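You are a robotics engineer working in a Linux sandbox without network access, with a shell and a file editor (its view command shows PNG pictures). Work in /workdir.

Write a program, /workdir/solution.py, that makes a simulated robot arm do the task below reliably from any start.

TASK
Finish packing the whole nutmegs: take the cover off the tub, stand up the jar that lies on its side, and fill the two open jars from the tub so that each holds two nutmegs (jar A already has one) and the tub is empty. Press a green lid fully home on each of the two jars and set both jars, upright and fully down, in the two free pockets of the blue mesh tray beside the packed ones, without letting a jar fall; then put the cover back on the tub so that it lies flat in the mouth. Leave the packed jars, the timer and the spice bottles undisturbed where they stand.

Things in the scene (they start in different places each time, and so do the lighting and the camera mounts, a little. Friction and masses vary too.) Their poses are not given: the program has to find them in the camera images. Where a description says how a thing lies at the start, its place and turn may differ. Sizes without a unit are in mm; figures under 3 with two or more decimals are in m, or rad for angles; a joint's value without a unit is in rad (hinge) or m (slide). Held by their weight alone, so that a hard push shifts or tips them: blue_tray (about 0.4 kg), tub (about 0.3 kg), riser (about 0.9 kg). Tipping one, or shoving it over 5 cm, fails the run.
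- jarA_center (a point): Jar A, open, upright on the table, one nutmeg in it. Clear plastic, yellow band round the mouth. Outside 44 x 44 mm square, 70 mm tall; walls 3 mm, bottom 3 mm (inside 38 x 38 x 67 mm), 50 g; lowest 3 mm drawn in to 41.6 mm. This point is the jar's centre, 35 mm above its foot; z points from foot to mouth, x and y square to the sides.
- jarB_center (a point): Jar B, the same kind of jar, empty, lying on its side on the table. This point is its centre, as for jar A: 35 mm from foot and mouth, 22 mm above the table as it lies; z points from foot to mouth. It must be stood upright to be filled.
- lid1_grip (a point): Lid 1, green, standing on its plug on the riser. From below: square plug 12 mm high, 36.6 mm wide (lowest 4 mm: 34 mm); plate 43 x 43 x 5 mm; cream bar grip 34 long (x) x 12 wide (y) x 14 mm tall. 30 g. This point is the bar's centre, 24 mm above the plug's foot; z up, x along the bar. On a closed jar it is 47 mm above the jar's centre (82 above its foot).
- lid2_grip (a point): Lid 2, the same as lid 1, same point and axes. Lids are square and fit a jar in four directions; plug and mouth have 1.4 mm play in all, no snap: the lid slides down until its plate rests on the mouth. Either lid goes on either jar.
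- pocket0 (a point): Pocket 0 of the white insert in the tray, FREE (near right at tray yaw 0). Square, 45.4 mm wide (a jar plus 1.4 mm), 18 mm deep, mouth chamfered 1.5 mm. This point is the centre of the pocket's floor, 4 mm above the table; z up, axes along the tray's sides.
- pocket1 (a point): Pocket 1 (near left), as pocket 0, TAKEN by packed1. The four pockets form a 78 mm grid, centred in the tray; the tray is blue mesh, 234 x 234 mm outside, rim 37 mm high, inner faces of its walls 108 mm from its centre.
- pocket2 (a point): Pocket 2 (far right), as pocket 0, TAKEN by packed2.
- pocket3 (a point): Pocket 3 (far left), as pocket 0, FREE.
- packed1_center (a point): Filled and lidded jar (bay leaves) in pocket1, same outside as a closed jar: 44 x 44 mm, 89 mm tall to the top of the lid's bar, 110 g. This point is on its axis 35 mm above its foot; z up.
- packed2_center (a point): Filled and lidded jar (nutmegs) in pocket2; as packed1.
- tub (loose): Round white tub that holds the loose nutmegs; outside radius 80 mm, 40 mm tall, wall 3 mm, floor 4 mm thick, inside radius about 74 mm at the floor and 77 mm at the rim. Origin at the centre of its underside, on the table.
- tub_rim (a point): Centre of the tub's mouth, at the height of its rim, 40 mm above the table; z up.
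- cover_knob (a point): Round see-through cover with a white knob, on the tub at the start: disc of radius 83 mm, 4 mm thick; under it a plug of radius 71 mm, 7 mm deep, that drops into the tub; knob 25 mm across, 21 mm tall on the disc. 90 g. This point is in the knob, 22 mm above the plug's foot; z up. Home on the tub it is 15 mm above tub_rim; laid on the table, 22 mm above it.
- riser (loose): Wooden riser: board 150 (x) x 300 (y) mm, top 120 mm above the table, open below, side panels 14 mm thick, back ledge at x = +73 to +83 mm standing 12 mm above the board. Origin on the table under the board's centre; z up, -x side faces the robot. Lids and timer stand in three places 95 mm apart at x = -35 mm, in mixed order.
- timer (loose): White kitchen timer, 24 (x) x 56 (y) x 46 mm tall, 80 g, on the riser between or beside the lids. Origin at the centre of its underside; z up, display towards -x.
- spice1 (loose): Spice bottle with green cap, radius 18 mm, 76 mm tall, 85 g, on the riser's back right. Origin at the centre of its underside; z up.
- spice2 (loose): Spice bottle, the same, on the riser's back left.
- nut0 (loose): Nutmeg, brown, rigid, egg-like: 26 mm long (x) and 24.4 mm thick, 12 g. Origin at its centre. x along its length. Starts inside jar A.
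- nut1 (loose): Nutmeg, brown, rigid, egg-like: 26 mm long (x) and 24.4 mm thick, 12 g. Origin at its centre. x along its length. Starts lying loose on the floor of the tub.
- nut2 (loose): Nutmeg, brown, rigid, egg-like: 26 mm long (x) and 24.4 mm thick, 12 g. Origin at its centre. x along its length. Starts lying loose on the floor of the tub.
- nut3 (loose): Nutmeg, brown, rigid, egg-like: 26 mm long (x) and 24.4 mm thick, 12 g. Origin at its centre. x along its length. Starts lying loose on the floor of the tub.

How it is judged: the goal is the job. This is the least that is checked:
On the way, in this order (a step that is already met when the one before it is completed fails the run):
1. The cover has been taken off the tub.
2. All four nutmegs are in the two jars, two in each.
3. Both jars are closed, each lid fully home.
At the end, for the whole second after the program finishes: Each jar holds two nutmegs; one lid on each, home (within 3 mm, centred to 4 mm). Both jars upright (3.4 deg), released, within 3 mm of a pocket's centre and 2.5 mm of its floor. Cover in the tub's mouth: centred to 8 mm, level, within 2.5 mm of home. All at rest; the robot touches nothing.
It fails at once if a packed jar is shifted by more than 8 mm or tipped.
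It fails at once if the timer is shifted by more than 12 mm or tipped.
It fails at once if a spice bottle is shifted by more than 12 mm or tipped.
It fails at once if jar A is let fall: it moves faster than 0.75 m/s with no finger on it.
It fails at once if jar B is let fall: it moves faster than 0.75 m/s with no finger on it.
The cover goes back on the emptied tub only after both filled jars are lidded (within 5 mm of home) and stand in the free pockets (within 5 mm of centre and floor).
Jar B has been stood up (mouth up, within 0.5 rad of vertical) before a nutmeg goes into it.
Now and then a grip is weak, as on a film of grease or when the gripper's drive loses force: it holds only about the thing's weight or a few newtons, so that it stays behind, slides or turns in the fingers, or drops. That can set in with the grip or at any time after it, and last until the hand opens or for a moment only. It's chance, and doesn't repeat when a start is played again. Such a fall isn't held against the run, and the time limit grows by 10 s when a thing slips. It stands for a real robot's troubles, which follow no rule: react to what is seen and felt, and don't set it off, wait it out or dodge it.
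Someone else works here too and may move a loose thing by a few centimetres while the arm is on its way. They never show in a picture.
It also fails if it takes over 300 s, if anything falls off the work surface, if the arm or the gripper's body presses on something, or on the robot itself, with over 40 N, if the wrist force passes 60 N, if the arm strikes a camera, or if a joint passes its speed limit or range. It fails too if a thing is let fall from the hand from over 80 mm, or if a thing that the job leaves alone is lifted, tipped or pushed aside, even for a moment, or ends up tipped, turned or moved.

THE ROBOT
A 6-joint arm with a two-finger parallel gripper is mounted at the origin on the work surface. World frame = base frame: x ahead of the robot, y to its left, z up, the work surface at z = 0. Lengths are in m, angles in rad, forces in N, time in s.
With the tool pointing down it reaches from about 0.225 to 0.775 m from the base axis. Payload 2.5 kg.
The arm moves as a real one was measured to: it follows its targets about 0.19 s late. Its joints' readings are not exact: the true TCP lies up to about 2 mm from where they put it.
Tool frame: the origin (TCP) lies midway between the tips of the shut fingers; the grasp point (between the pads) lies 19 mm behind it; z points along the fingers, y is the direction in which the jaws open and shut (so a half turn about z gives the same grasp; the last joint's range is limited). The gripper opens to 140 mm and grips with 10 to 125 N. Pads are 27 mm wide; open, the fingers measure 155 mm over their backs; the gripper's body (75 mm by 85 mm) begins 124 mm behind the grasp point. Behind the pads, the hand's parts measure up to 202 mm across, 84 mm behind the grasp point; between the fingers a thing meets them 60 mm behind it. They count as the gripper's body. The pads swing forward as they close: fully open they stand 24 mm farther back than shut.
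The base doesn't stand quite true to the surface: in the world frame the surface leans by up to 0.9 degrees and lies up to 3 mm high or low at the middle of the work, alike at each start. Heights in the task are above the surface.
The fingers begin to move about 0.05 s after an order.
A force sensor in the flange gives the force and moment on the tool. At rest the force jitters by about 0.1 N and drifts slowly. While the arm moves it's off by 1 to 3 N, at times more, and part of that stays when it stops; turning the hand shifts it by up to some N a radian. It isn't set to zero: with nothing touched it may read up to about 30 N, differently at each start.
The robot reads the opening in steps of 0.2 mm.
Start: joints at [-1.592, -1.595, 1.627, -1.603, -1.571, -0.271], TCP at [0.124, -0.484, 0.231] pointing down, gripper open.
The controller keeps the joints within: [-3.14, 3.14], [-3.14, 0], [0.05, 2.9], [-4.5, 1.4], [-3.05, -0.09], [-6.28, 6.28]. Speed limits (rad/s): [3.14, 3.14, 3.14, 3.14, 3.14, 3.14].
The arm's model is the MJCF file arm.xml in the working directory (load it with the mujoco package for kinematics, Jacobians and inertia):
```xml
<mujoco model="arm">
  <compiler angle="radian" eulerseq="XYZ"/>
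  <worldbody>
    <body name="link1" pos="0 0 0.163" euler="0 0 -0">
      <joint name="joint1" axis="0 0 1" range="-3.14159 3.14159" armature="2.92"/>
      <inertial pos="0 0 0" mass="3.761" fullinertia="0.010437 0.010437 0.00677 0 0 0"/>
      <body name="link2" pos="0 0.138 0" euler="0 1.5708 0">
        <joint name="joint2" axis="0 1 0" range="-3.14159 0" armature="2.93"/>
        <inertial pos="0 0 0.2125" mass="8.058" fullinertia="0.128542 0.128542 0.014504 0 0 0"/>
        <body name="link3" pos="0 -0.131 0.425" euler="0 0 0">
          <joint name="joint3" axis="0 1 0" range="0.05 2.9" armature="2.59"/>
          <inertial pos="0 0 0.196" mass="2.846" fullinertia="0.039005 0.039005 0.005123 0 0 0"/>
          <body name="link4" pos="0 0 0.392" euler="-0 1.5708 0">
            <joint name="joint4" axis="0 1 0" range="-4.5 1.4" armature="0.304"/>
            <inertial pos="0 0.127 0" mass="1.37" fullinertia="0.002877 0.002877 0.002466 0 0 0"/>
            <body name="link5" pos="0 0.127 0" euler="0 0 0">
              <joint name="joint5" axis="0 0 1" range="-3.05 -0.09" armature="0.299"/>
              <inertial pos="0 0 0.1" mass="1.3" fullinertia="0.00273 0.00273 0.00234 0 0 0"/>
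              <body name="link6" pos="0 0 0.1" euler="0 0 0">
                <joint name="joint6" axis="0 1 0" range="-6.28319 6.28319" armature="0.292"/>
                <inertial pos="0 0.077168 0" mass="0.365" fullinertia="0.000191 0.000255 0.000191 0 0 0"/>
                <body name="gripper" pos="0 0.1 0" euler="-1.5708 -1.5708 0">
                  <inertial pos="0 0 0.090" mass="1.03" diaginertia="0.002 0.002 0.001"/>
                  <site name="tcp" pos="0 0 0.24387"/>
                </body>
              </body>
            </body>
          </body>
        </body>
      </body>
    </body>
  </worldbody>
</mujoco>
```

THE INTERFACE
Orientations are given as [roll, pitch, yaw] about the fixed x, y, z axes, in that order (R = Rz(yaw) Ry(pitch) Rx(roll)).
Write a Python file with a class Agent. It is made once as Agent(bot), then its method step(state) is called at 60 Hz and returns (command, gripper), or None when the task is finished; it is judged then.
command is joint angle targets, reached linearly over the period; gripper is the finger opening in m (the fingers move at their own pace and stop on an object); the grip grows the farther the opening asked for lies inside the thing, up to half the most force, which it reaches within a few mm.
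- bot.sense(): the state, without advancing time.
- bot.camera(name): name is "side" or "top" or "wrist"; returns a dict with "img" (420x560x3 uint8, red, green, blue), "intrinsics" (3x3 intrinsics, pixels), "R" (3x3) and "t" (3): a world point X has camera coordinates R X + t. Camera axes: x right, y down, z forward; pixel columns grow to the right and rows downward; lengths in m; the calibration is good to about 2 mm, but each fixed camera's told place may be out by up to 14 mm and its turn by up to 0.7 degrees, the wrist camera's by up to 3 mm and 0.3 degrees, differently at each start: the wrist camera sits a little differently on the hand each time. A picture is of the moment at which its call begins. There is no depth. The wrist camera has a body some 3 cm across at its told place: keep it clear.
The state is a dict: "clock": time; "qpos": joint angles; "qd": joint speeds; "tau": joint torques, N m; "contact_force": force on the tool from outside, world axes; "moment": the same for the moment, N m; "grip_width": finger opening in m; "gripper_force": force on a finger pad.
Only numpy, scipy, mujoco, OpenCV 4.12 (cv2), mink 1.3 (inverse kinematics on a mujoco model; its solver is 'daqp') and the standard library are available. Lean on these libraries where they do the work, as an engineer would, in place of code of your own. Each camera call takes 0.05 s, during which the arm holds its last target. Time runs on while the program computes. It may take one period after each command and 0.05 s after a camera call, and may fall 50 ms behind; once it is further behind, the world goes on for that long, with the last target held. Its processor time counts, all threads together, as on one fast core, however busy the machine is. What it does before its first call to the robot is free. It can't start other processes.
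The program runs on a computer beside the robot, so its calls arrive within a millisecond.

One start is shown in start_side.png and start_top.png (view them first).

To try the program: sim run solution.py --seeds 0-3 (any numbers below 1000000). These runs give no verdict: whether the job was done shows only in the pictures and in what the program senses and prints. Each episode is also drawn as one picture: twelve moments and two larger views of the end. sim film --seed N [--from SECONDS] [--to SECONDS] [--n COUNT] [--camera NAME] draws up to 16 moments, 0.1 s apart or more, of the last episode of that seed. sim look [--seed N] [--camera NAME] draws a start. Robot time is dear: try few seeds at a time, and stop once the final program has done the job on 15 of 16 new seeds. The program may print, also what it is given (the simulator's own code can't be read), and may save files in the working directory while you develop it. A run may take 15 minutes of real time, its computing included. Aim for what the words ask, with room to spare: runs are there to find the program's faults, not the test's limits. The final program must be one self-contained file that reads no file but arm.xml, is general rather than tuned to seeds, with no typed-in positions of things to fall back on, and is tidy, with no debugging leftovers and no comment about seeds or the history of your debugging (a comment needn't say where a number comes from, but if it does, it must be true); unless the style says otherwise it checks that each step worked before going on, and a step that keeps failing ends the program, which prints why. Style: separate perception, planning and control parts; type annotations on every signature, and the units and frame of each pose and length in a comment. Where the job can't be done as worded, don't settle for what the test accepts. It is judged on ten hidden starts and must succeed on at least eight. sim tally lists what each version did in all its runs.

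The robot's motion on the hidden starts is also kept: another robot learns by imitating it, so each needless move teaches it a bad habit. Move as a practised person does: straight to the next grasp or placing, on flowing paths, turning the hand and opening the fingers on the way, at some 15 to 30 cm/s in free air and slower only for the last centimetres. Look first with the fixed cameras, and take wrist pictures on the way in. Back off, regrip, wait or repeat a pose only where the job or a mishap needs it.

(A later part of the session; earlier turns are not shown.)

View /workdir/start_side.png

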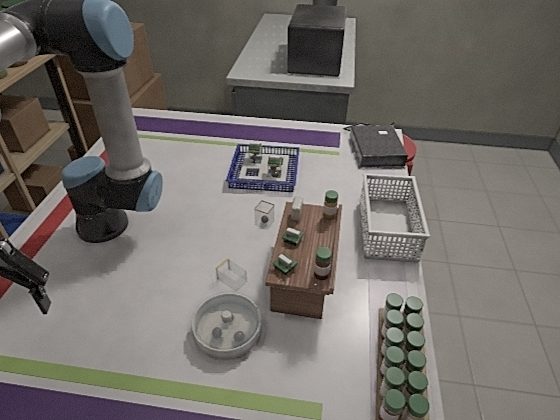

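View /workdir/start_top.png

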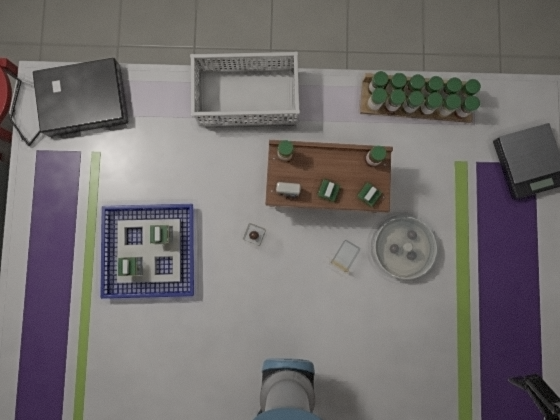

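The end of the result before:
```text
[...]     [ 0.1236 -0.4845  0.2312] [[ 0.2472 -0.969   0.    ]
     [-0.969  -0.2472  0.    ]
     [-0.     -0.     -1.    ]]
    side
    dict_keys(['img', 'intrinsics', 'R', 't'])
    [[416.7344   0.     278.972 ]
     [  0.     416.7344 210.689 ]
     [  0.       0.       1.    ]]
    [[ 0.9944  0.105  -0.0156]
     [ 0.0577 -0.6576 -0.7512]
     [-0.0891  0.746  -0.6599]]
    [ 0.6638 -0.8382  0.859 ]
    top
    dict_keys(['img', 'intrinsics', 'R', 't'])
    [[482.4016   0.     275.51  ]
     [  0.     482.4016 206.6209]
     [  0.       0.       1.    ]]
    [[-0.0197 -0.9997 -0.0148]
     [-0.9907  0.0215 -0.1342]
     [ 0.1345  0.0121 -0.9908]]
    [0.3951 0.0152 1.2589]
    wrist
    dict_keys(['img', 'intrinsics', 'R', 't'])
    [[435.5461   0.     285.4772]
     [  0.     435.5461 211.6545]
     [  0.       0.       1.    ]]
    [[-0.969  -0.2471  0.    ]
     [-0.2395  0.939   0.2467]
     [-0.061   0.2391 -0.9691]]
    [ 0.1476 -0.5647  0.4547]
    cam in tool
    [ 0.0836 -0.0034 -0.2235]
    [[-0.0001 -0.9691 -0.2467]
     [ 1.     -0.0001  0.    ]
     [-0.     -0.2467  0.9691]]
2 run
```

```bash
cd /workdir; cat > dev/core.py <<'E'
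import numpy as np, mujoco, mink, pickle, cv2, time
from scipy.spatial.transform import Rotation as Rot
np.set_printoptions(precision=4,suppress=True,linewidth=150)
DOWN=np.diag([1.,-1,-1])
def Rof(p): return Rot.from_euler('ZY',[p[3],p[4]]).as_matrix()@DOWN
class Base:
    def __init__(s,bot):
        s.bot=bot
        s.m=mujoco.MjModel.from_xml_path('arm.xml'); s.d=mujoco.MjData(s.m)
        s.cfg=mink.Configuration(s.m); s.task=mink.FrameTask('tcp','site',1.,.3)
        s.st=bot.sense(); s.cfg.update(s.st['qpos'])
        p,R=s.fk(s.st['qpos']); s.pose=np.r_[p,np.arctan2(R[1,0],R[0,0]),0]; s.grip=.14
        s.pics=[]; s.log=[]; s.gen=s.run()
    def fk(s,q):
        s.d.qpos[:]=q; mujoco.mj_kinematics(s.m,s.d); return s.d.site_xpos[0].copy(),s.d.site_xmat[0].reshape(3,3).copy()
    def pic(s,n='wrist',tag=''):
        st=s.bot.sense(); c=s.bot.camera(n); c.update(name=n,tag=tag,st=st,fk=s.fk(st['qpos'])); s.pics.append(c); return c
    def move(s,p,v=.25,wait=0):
        p=np.array(p,float); a=s.pose.copy(); T=max(.4,1.5*np.linalg.norm((p-a)[:3])/v,np.abs(p-a)[3:].max()*1.2); n=int(T*60)
        for i in range(1,n+1):
            u=i/n; s.pose=a+(p-a)*u**3*(10-15*u+6*u*u); yield
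        for i in range(int(wait*60)): yield
    def wait(s,t):
        for i in range(int(t*60)): yield
    def step(s,st):
        s.st=st
        try: next(s.gen)
        except StopIteration:
            pickle.dump(dict(pics=s.pics,log=s.log),open(s.out,'wb')); return None
        s.task.set_target(mink.SE3.from_rotation_and_translation(mink.SO3.from_matrix(Rof(s.pose)),s.pose[:3]))
        for i in range(2): s.cfg.integrate_inplace(mink.solve_ik(s.cfg,[s.task],1.,'daqp',1e-8),1.)
        s.log.append(np.r_[st['clock'],s.pose,s.fk(st['qpos'])[0],st['contact_force'],st['moment'],st['grip_width'],st['gripper_force'],s.grip])
        return s.cfg.q.copy(),s.grip
    def touch(s,v=.01,thr=4,zmin=-.02):
        f0=0
        for i in range(10): f0+=s.st['contact_force'][2]/10; yield
        while s.st['contact_force'][2]-f0<thr and s.pose[2]>zmin:
            s.pose[2]-=v/60; yield
        p=s.fk(s.st['qpos'])[0]; print('touch',p,s.pose[2],s.st['clock']); s.pose[2]=p[2]
        yield from s.wait(.4)
def back(c,uv,z):
    o=-c['R'].T@c['t']; r=c['R'].T@np.linalg.solve(c['intrinsics'],[*uv,1]); return o+r*(z-o[2])/r[2]
E
cat dev/core.py > dev/p1.py; cat >> dev/p1.py <<'E'
class Agent(Base):
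    out='dev/p1.pkl'
    def run(s):
        c=s.pic('top'); s.pic('side'); s.pic()
        P=lambda u,v,z: back(c,(u/1.4+60,v/1.4+110),z)
        tub=P(439,203,.06); A=P(363,168,.03); B=P(272,215,.02); l1=P(318,87,.15); l2=P(434,84,.15); tr=P(117,200,.02)
        print(tub,A,B,l1,l2,tr)
        s.grip=.06
        yield from s.move([*tub[:2],.2,0,0]); s.pic(tag='moving'); yield from s.wait(.5); s.pic()
        yield from s.move([*tub[:2],.11,0,0],wait=.4); s.pic()
        yield from s.move([*tub[:2],.22,0,0])
        yield from s.move([*l2[:2],.22,0,0],wait=.4); s.pic()
        yield from s.move([*l1[:2],.19,0,0],wait=.4); s.pic()
        yield from s.move([*A[:2],.19,0,0],wait=.4); s.pic()
        yield from s.move([*A[:2],.11,0,0],wait=.4); s.pic()
        yield from s.move([*B[:2],.12,0,0],wait=.4); s.pic()
        yield from s.move([B[0]-.06,B[1],.10,0,-.785],wait=.4); s.pic()
        s.grip=.044
        yield from s.move([*tr[:2],.18,0,0],wait=.4); s.pic()
        yield from s.move([tr[0]-.04,tr[1]-.04,.12,0,0],wait=.4); s.pic()
        s.grip=0
        for x,y in [(.28,.15),(.55,.15),(.3,-.1),(.3,-.35),(.55,-.42)]:
            yield from s.move([*s.pose[:2],.13,0,0]); yield from s.move([x,y,.13,0,0]); yield from s.move([x,y,.013,0,0],wait=.3); s.pic()
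            yield from s.touch()
        yield from s.move([*s.pose[:2],.13,0,0])
E
time sim run dev/p1.py --seeds 0
cat > dev/mont.py <<'E'
import cv2,numpy as np
def mont(ims,out,cols=3,f=1):
    ims=list(ims)
    while len(ims)%cols: ims.append(np.zeros_like(ims[0]))
    M=np.vstack([np.hstack(ims[i:i+cols]) for i in range(0,len(ims),cols)])
    cv2.imwrite(out,cv2.resize(M[...,::-1],None,fx=f,fy=f,interpolation=cv2.INTER_CUBIC))
E
cd dev; python -c "
import pickle;from mont import *
D=pickle.load(open('p1.pkl','rb')); mont([c['img'] for c in D['pics'][3:18]],'m.png')"
```

View /workdir/dev/m.png

```text
seed 0: stopped at 12.98 s: the arm or the gripper's body pressed on something with over 40 N (12.98 s)
  peaks (forces smoothed over 0.04 s; joint_speed as a share of its limit): {'wrist_N': 3.43, 'joint_speed': 0.76}
  printed:
    [ 0.449  -0.2323  0.06  ] [ 0.5142 -0.1039  0.03  ] [0.4324 0.0611 0.02  ] [ 0.6398 -0.0226  0.15  ] [ 0.6422 -0.2137  0.15  ] [0.463  0.3411 0.02  ]
seed 0 drawn, picture: /workdir/pics/film_3_0.png
1 run

real	0m18.445s
user	0m0.025s
sys	0m0.004s
Traceback (most recent call last):
  File "<string>", line 3, in <module>
    D=pickle.load(open('p1.pkl','rb')); mont([c['img'] for c in D['pics'][3:18]],'m.png')
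                  ~~~~^^^^^^^^^^^^^^^
FileNotFoundError: [Errno 2] No such file or directory: 'p1.pkl'
```

```text
The path /workdir/dev/m.png does not exist. Please provide a valid path.
```

View /workdir/pics/film_3_0.png

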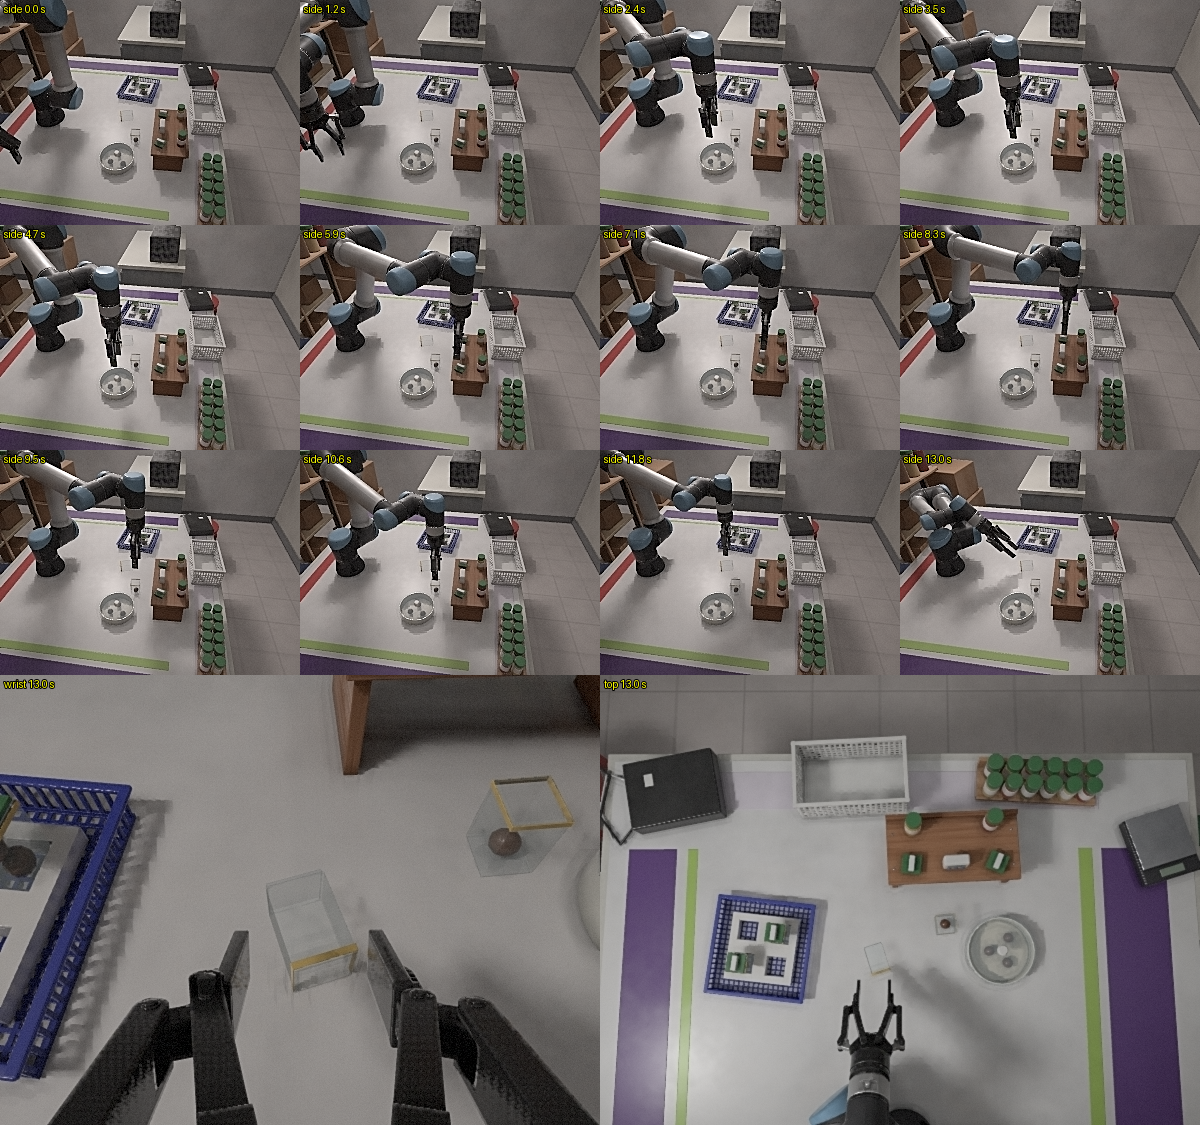

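```bash
cd /workdir; cat > dev/col.py <<'E'
import sys; sys.path.insert(0,'dev')
from core import *
spec=mujoco.MjSpec.from_file('arm.xml')
C=[('link1',(0,0,-.1),(0,0,.02),.062),('link2',(0,-.1,0),(0,.02,0),.06),('link2',(0,0,0),(0,0,.4),.05),('link3',(0,.02,0),(0,.14,0),.055),('link3',(0,0,0),(0,0,.39),.038),('link4',(0,-.02,0),(0,.12,0),.04),('link5',(0,0,-.02),(0,0,.1),.04),('link5',(0,-.02,.1),(0,.06,.1),.04),('gripper',(0,0,-.02),(0,0,.07),.043)]
for i,(b,a,c,r) in enumerate(C): spec.body(b).add_geom(name=f'{b}_{i}',type=mujoco.mjtGeom.mjGEOM_CAPSULE,fromto=[*a,*c],size=[r,0,0],margin=.1)
m=spec.compile(); d=mujoco.MjData(m); cfg=mink.Configuration(m); task=mink.FrameTask('tcp','site',1.,.3)
def ik(p):
    cfg.update(np.array([0,-1.595,1.627,-1.603,-1.571,0]))
    task.set_target(mink.SE3.from_rotation_and_translation(mink.SO3.from_matrix(Rof(p)),np.array(p[:3])))
    for i in range(12): cfg.integrate_inplace(mink.solve_ik(cfg,[task],1.,'daqp',1e-3),1.)
    return cfg.q
for p in [(.372,.061,.1,0,-.785),(.38,.061,.1,0,-.7),(.43,.06,.012,0,-.785),(.43,.06,.012,0,-.6),(.43,.06,.012,0,-.45),(.40,.06,.012,0,-.45),(.38,.06,.1,0,-.45),(.33,0,.04,0,1.05),(.4,0,.04,1.57,1.05),(.4,0,.04,-1.57,1.05)]:
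    t=time.time(); q=ik(p); t=time.time()-t; d.qpos[:]=q; mujoco.mj_kinematics(m,d); mujoco.mj_collision(m,d)
    print(p,q,round(t,4),sorted((round(c.dist,3),m.geom(c.geom1).name,m.geom(c.geom2).name) for c in d.contact)[:4])
E
python dev/col.py
sed -i 's/B\[0\]-.06,B\[1\],.10,0,-.785/B[0]-.03,B[1],.10,0,-.4/' dev/p1.py;  sim run dev/p1.py --seeds 0;cd dev; python -c "
import pickle;from mont import *
D=pickle.load(open('p1.pkl','rb')); mont([c['img'] for c in D['pics'][3:15]],'m.png')"
```

View /workdir/dev/m.png

```text
(0.372, 0.061, 0.1, 0, -0.785) [-0.7462 -2.9509  2.8463 -2.0991 -1.0731 -0.5791] 0.0033 [(0.003, 'link1_0', 'link4_5'), (0.006, 'link1_0', 'link3_4'), (0.009, 'link2_2', 'link5_6'), (0.018, 'link2_1', 'link5_6')]
(0.38, 0.061, 0.1, 0, -0.7) [-0.5419 -2.5784  2.7981 -2.4155 -1.2321 -0.4315] 0.0019 [(0.022, 'link1_0', 'link4_5'), (0.024, 'link1_0', 'link3_4'), (0.024, 'link2_2', 'link5_6'), (0.03, 'link2_1', 'link5_6')]
(0.43, 0.06, 0.012, 0, -0.785) [-0.3392 -1.5011  2.9    -3.6944 -1.3574 -0.2515] 0.002 [(-0.015, 'link2_1', 'link5_6'), (-0.01, 'link2_2', 'link5_6'), (-0.004, 'link1_0', 'link4_5'), (-0.001, 'link1_0', 'link3_4')]
(0.43, 0.06, 0.012, 0, -0.6) [-0.334  -1.7527  2.7998 -3.1917 -1.3846 -0.2789] 0.0019 [(0.023, 'link2_1', 'link5_6'), (0.023, 'link2_2', 'link5_6'), (0.031, 'link1_0', 'link4_5'), (0.033, 'link1_0', 'link3_4')]
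(0.43, 0.06, 0.012, 0, -0.45) [-0.2754 -1.7867  2.6529 -2.8721 -1.4522 -0.2492] 0.0018 [(0.046, 'link4_5', 'gripper_8'), (0.049, 'link3_4', 'link5_6'), (0.075, 'link2_2', 'link5_6'), (0.081, 'link2_1', 'link5_6')]
(0.4, 0.06, 0.012, 0, -0.45) [-0.3121 -1.9093  2.7197 -2.812  -1.4368 -0.2827] 0.0018 [(0.046, 'link4_5', 'gripper_8'), (0.049, 'link3_4', 'link5_6'), (0.051, 'link2_2', 'link5_6'), (0.055, 'link2_1', 'link5_6')]
(0.38, 0.06, 0.1, 0, -0.45) [-0.343  -2.2442  2.5741 -2.3276 -1.424  -0.3111] 0.0018 [(0.046, 'link4_5', 'gripper_8'), (0.049, 'link3_4', 'link5_6'), (0.083, 'link3_4', 'link5_7'), (0.101, 'link2_2', 'link5_6')]
(0.33, 0, 0.04, 0, 1.05) [-0.2149 -0.9779  1.568  -1.121  -1.7569 -0.1082] 0.0019 [(0.044, 'link4_5', 'gripper_8'), (0.049, 'link3_4', 'link5_6'), (0.083, 'link3_4', 'link5_7'), (0.089, 'link3_4', 'gripper_8')]
(0.4, 0, 0.04, 1.57, 1.05) [ 0.3687 -1.2285  2.0959 -1.8763 -2.5131 -0.9094] 0.0017 [(0.028, 'link4_5', 'gripper_8'), (0.046, 'link3_4', 'gripper_8'), (0.049, 'link3_4', 'link5_6'), (0.056, 'link3_4', 'link5_7')]
(0.4, 0, 0.04, -1.57, 1.05) [-0.9122 -1.235   2.0025 -1.3948 -1.0118  0.367 ] 0.0017 [(0.048, 'link4_5', 'gripper_8'), (0.049, 'link3_4', 'link5_6'), (0.078, 'link3_4', 'link5_7'), (0.128, 'link3_4', 'gripper_8')]
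seed 0: ran (44.98 s)
  peaks (forces smoothed over 0.04 s; joint_speed as a share of its limit): {'wrist_N': 35.57, 'joint_speed': 0.46}
  printed:
    [ 0.449  -0.2323  0.06  ] [ 0.5142 -0.1039  0.03  ] [0.4324 0.0611 0.02  ] [ 0.6398 -0.0226  0.15  ] [ 0.6422 -0.2137  0.15  ] [0.463  0.3411 0.02  ]
    touch [0.28   0.15   0.0001] -0.0016666666666666872 20.25
    touch [0.5501 0.15   0.0032] 0.0013333333333333131 25.4167
    touch [ 0.3    -0.1    -0.0012] -0.0030000000000000196 31.5
    touch [ 0.3    -0.3501 -0.0023] -0.004166666666666686 37.1
    touch [ 0.55   -0.42    0.0001] -0.0016666666666666872 42.5167
seed 0 drawn, picture: /workdir/pics/film_4_0.png
1 run
```

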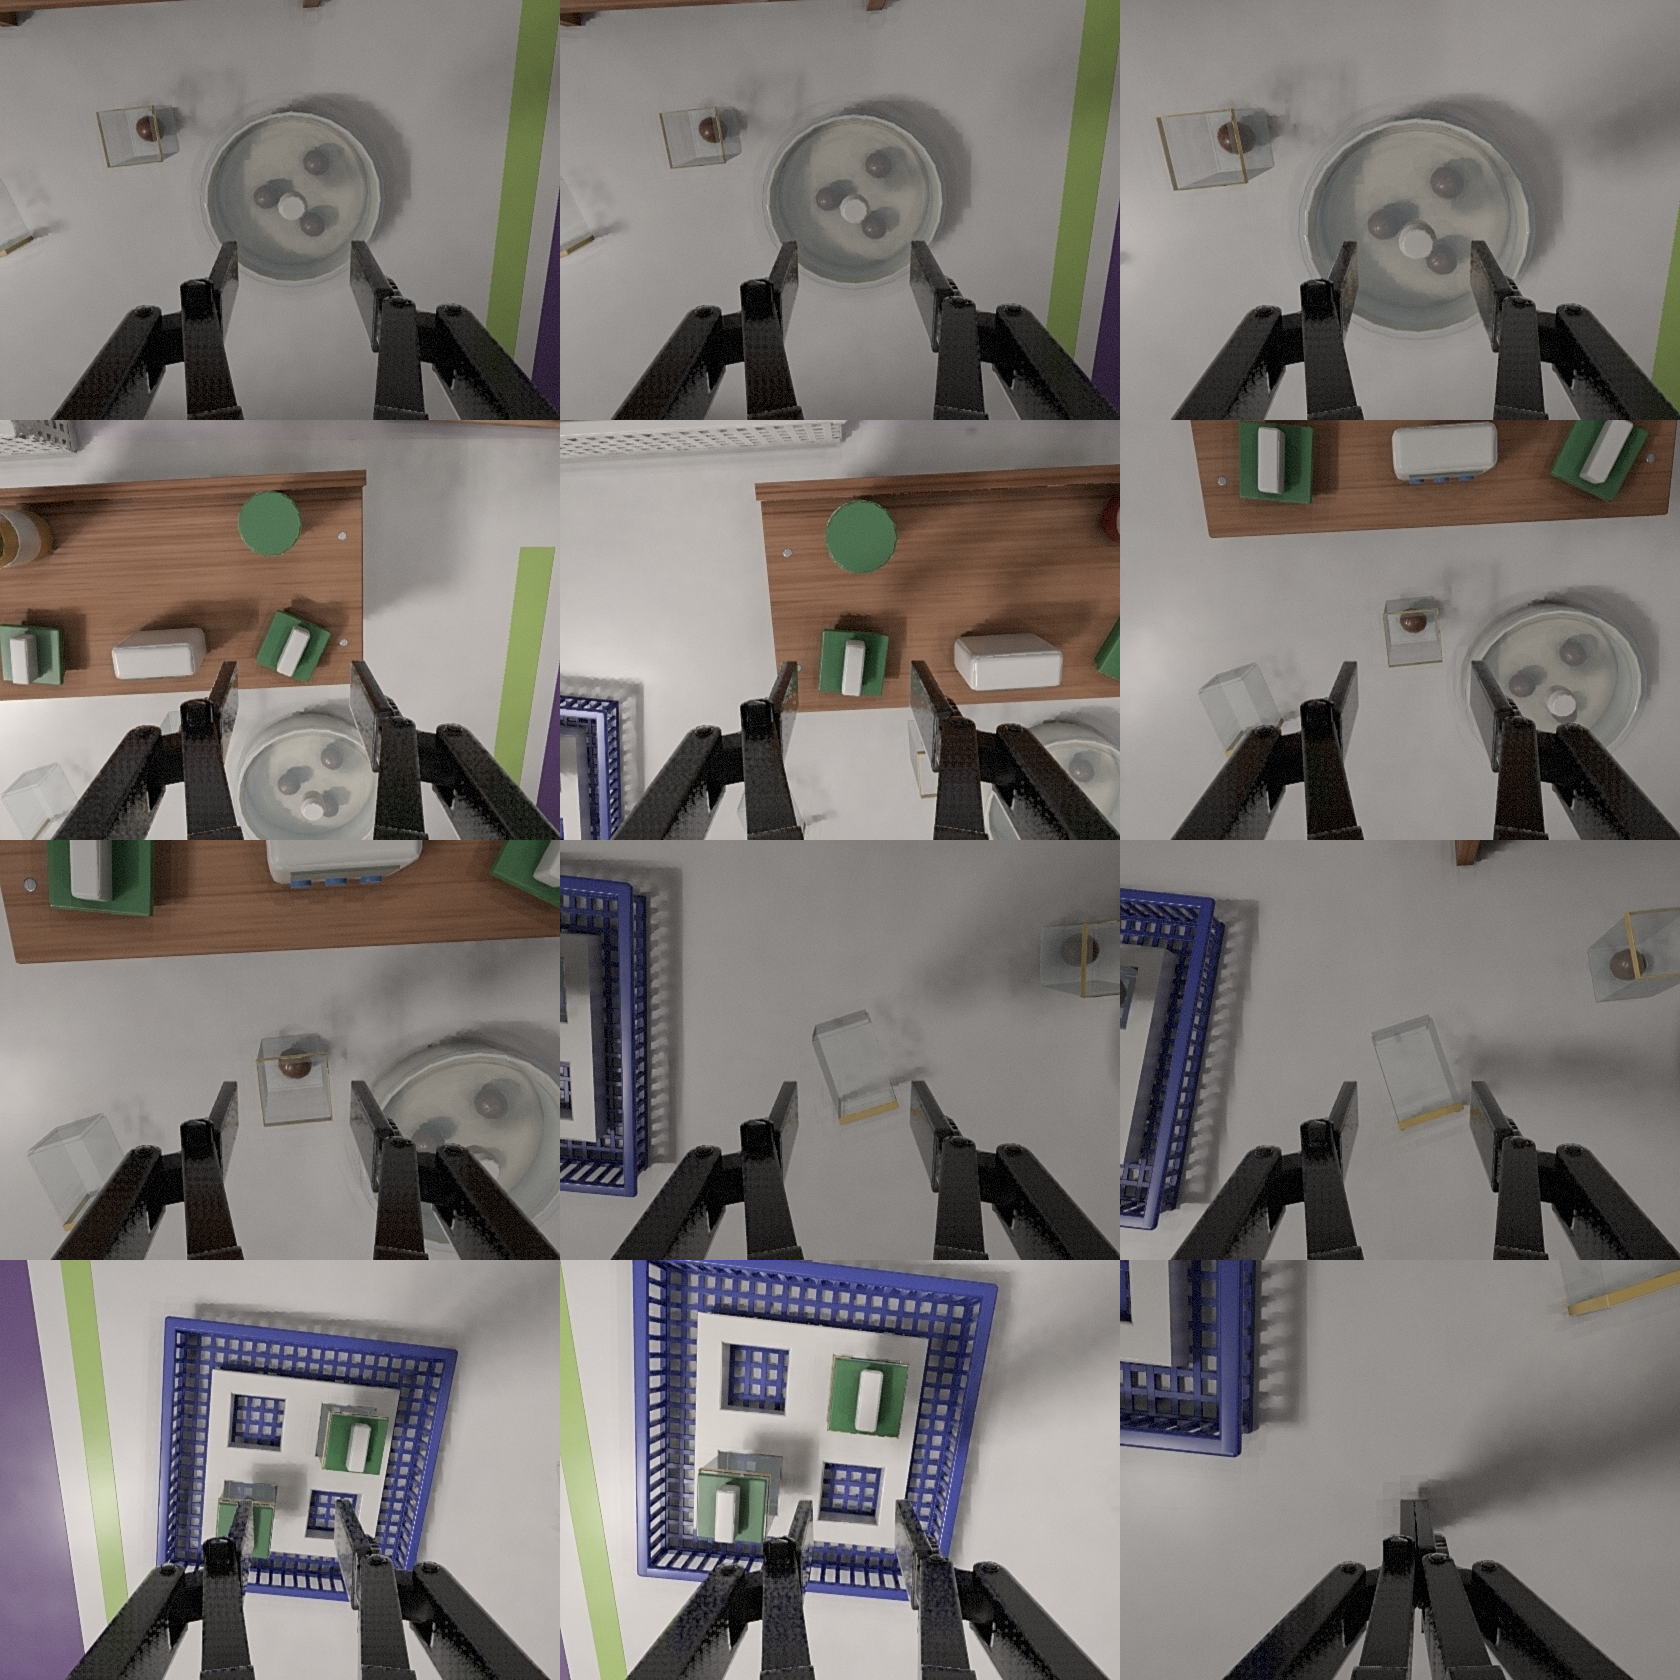

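```bash
cd /workdir/dev; python -c "
import pickle;from mont import *
np.set_printoptions(precision=4,suppress=True,linewidth=170)
D=pickle.load(open('p1.pkl','rb')); P=D['pics']; L=np.array(D['log'])
cr=lambda i,x,y:P[i]['img'][y:y+150,x:x+150]
mont([cr(9,220,170),cr(5,20,80),cr(11,220,160),cr(7,220,160),cr(5,220,170),cr(13,140,60),cr(13,220,170),cr(14,220,200),cr(10,220,160)],'m.png',3,4)
i=np.searchsorted(L[:,0],20.05); print(L[i:i+40][:,[0,3,8,9,10,11,12,13]])
print(L[:150:5][:,[0,1,6,2,7,3,8,9,10,11,15,16]])
T=np.array([[.28,.15,.0001],[.55,.15,.0032],[.3,-.1,-.0012],[.3,-.35,-.0023],[.55,-.42,.0001]]);A=np.c_[T[:,:2],np.ones(5)];c=np.linalg.lstsq(A,T[:,2])[0];print(c,A@c-T[:,2])
print(np.diff(L[:,0]).max())
"
```

View /workdir/dev/m.png

```text
[[ 20.05     0.0002   0.0021  -9.9715  -1.2885  -8.118   -0.1092   0.3359]
 [ 20.0667  -0.       0.0019  -9.4848  -1.1427  -8.1186  -0.1064   0.337 ]
 [ 20.0833  -0.0002   0.0018  -9.8753  -0.9526  -8.1353  -0.1039   0.3388]
 [ 20.1     -0.0003   0.0016  -9.747   -1.3415  -7.8184  -0.1057   0.34  ]
 [ 20.1167  -0.0005   0.0015  -9.8582  -1.1287  -7.744   -0.1094   0.3475]
 [ 20.1333  -0.0007   0.0013  -9.7299  -1.2192  -7.7638  -0.1025   0.3445]
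 [ 20.15    -0.0008   0.0011  -9.5291  -1.4667  -7.6303  -0.1074   0.3462]
 [ 20.1667  -0.001    0.001   -9.7696  -1.3118  -7.7298  -0.1109   0.3395]
 [ 20.1833  -0.0012   0.0008  -9.7353  -1.237   -7.8406  -0.1246   0.3489]
 [ 20.2     -0.0013   0.0006  -9.6453  -1.4003  -7.714   -0.1094   0.3404]
 [ 20.2167  -0.0015   0.0004 -10.0504  -1.3603  -7.767   -0.1154   0.3481]
 [ 20.2333  -0.0017   0.0003  -9.9565  -1.4485  -8.07    -0.1172   0.3495]
 [ 20.25     0.0001   0.0001 -14.4116  -1.6159   4.9153  -0.2128   1.8411]
 [ 20.2667   0.0001   0.0001 -20.4787  -2.2618  17.5734  -0.4313   3.8439]
 [ 20.2833   0.0001   0.     -25.0218  -2.963   26.6596  -0.558    5.2569]
 [ 20.3      0.0001   0.     -27.6312  -3.0436  32.5785  -0.6551   6.1851]
 [ 20.3167   0.0001   0.0001 -27.1665  -3.1352  30.6136  -0.6652   6.0785]
 [ 20.3333   0.0001   0.0001 -25.6035  -2.8931  26.4356  -0.6363   5.5379]
 [ 20.35     0.0001   0.0001 -23.8774  -2.8071  22.0786  -0.5959   4.9612]
 [ 20.3667   0.0001   0.0001 -22.3792  -2.9113  18.6126  -0.5626   4.426 ]
 [ 20.3833   0.0001   0.0001 -20.7966  -2.6076  15.1929  -0.5223   3.9493]
 [ 20.4      0.0001   0.0002 -19.8428  -2.5983  12.4253  -0.4808   3.5661]
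 [ 20.4167   0.0001   0.0002 -18.7153  -2.4523  10.252   -0.454    3.2465]
 [ 20.4333   0.0001   0.0001 -17.6413  -2.4596   8.231   -0.4255   2.9719]
 [ 20.45     0.0001   0.0002 -17.021   -2.2396   6.6674  -0.3967   2.7123]
 [ 20.4667   0.0001   0.0002 -16.38    -2.3857   5.1679  -0.3687   2.4861]
 [ 20.4833   0.0001   0.0002 -15.6826  -2.1249   3.8759  -0.3454   2.2912]
 [ 20.5      0.0001   0.0002 -15.0077  -2.0987   2.8999  -0.3232   2.1298]
 [ 20.5167   0.0001   0.0002 -14.8292  -2.0697   2.1317  -0.3094   1.9756]
 [ 20.5333   0.0001   0.0002 -14.0638  -1.8687   1.314   -0.2939   1.8365]
 [ 20.55     0.0001   0.0002 -13.9733  -1.9693   0.5765  -0.2788   1.7057]
 [ 20.5667   0.0001   0.0002 -13.5307  -1.884    0.0513  -0.2645   1.5796]
 [ 20.5833   0.0001   0.0002 -13.2159  -1.6789  -0.348   -0.258    1.4836]
 [ 20.6      0.0001   0.0002 -12.8598  -1.8977  -0.6951  -0.2408   1.426 ]
 [ 20.6167   0.0001   0.0003 -12.8105  -1.703   -1.1524  -0.2346   1.3704]
 [ 20.6333   0.0001   0.0003 -12.6676  -1.8837  -1.3744  -0.228    1.3368]
 [ 20.65     0.0002   0.0002 -12.5949  -1.6395  -1.3879  -0.2284   1.3002]
 [ 20.6667   0.0002   0.0003 -12.4721  -1.5981  -1.6523  -0.2217   1.2774]
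 [ 20.6833   0.0005   0.0002 -12.3581  -1.8698  -1.6037  -0.2202   1.2511]
 [ 20.7      0.0009   0.0003 -12.3732  -1.6003  -1.9876  -0.2107   1.2276]]
[[ 0.      0.1236  0.1236 -0.4845 -0.4845  0.2312  0.2312  2.683   4.9145 -8.2163  0.14    0.    ]
 [ 0.2333  0.1238  0.1236 -0.4843 -0.4845  0.2311  0.2312  2.6406  4.7579 -8.6113  0.1341  0.    ]
 [ 0.3167  0.1248  0.1237 -0.4835 -0.4844  0.2311  0.2312  2.5627  4.633  -8.4042  0.1136  0.    ]
 [ 0.4     0.1271  0.124  -0.4818 -0.4842  0.2308  0.2311  2.3506  4.6937 -8.117   0.0927  0.    ]
 [ 0.4833  0.131   0.125  -0.4787 -0.4834  0.2305  0.231   2.3822  4.4438 -8.7552  0.0717  0.    ]
 [ 0.5667  0.1369  0.1271 -0.4741 -0.4817  0.2299  0.2308  1.957   4.9786 -9.2044  0.06    0.    ]
 [ 0.65    0.1449  0.1308 -0.468  -0.4789  0.2291  0.2304  1.4743  5.4008 -7.9372  0.06    0.    ]
 [ 0.7333  0.155   0.1362 -0.4601 -0.4748  0.2282  0.2299  0.7938  4.2868 -8.4745  0.06    0.    ]
 [ 0.8167  0.1672  0.1436 -0.4507 -0.4691  0.227   0.2292 -0.2474  4.5225 -7.7171  0.06    0.    ]
 [ 0.9     0.1814  0.1531 -0.4397 -0.4619  0.2256  0.2283  0.0592  4.1574 -8.5287  0.06    0.    ]
 [ 0.9833  0.1974  0.1647 -0.4273 -0.453   0.2241  0.2272 -0.6192  4.1099 -9.2452  0.06    0.    ]
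 [ 1.0667  0.215   0.1782 -0.4137 -0.4427  0.2224  0.226  -0.7657  6.1906 -8.2078  0.06    0.    ]
 [ 1.15    0.2338  0.1936 -0.3991 -0.431   0.2206  0.2246 -0.4893  4.7818 -8.3312  0.06    0.    ]
 [ 1.2333  0.2536  0.2105 -0.3837 -0.418   0.2187  0.2229 -1.8924  5.0925 -8.6341  0.06    0.    ]
 [ 1.3167  0.274   0.2288 -0.3679 -0.404   0.2168  0.2212 -4.2042  4.6078 -9.0884  0.06    0.    ]
 [ 1.4     0.2946  0.2481 -0.352  -0.3893  0.2148  0.2194 -3.4134  6.2088 -8.884   0.06    0.    ]
 [ 1.4833  0.315   0.2681 -0.3361 -0.3739  0.2128  0.2174 -3.7741  4.581  -7.6161  0.06    0.    ]
 [ 1.5667  0.3349  0.2884 -0.3207 -0.3583  0.2109  0.2155 -5.877   3.8665 -8.3133  0.06    0.    ]
 [ 1.65    0.354   0.3086 -0.3059 -0.3426  0.2091  0.2136 -5.3513  4.4407 -7.207   0.06    0.    ]
 [ 1.7333  0.3718  0.3284 -0.2921 -0.3273  0.2074  0.2117 -5.2707  3.8302 -8.3779  0.06    0.    ]
 [ 1.8167  0.3881  0.3474 -0.2795 -0.3124  0.2058  0.2099 -7.2866  2.8143 -9.3424  0.06    0.    ]
 [ 1.9     0.4027  0.3653 -0.2682 -0.2984  0.2044  0.2082 -6.9207  1.4851 -8.3206  0.06    0.    ]
 [ 1.9833  0.4153  0.3819 -0.2584 -0.2854  0.2032  0.2065 -8.0196  0.7841 -8.3357  0.06    0.    ]
 [ 2.0667  0.4259  0.3968 -0.2502 -0.2737  0.2022  0.2051 -8.2041  0.0791 -8.9414  0.06    0.    ]
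 [ 2.15    0.4343  0.4099 -0.2437 -0.2633  0.2014  0.2038 -9.4459  1.15   -8.8864  0.06    0.    ]
 [ 2.2333  0.4406  0.421  -0.2388 -0.2545  0.2008  0.2027 -9.2146  0.5181 -8.0689  0.06    0.    ]
 [ 2.3167  0.4449  0.4301 -0.2355 -0.2473  0.2004  0.2019 -9.5244  0.5141 -7.2166  0.06    0.    ]
 [ 2.4     0.4475  0.4371 -0.2335 -0.2418  0.2001  0.2012 -9.386  -0.624  -8.9792  0.06    0.    ]
 [ 2.4833  0.4487  0.4421 -0.2325 -0.2377  0.2     0.2007 -9.8412 -1.2806 -8.7177  0.06    0.    ]
 [ 2.5667  0.449   0.4455 -0.2323 -0.2351  0.2     0.2004 -9.4354 -1.3309 -8.0809  0.06    0.    ]]
[ 0.0116  0.0054 -0.004 ] [-0.     -0.      0.0001 -0.0001  0.    ]
0.1667
```

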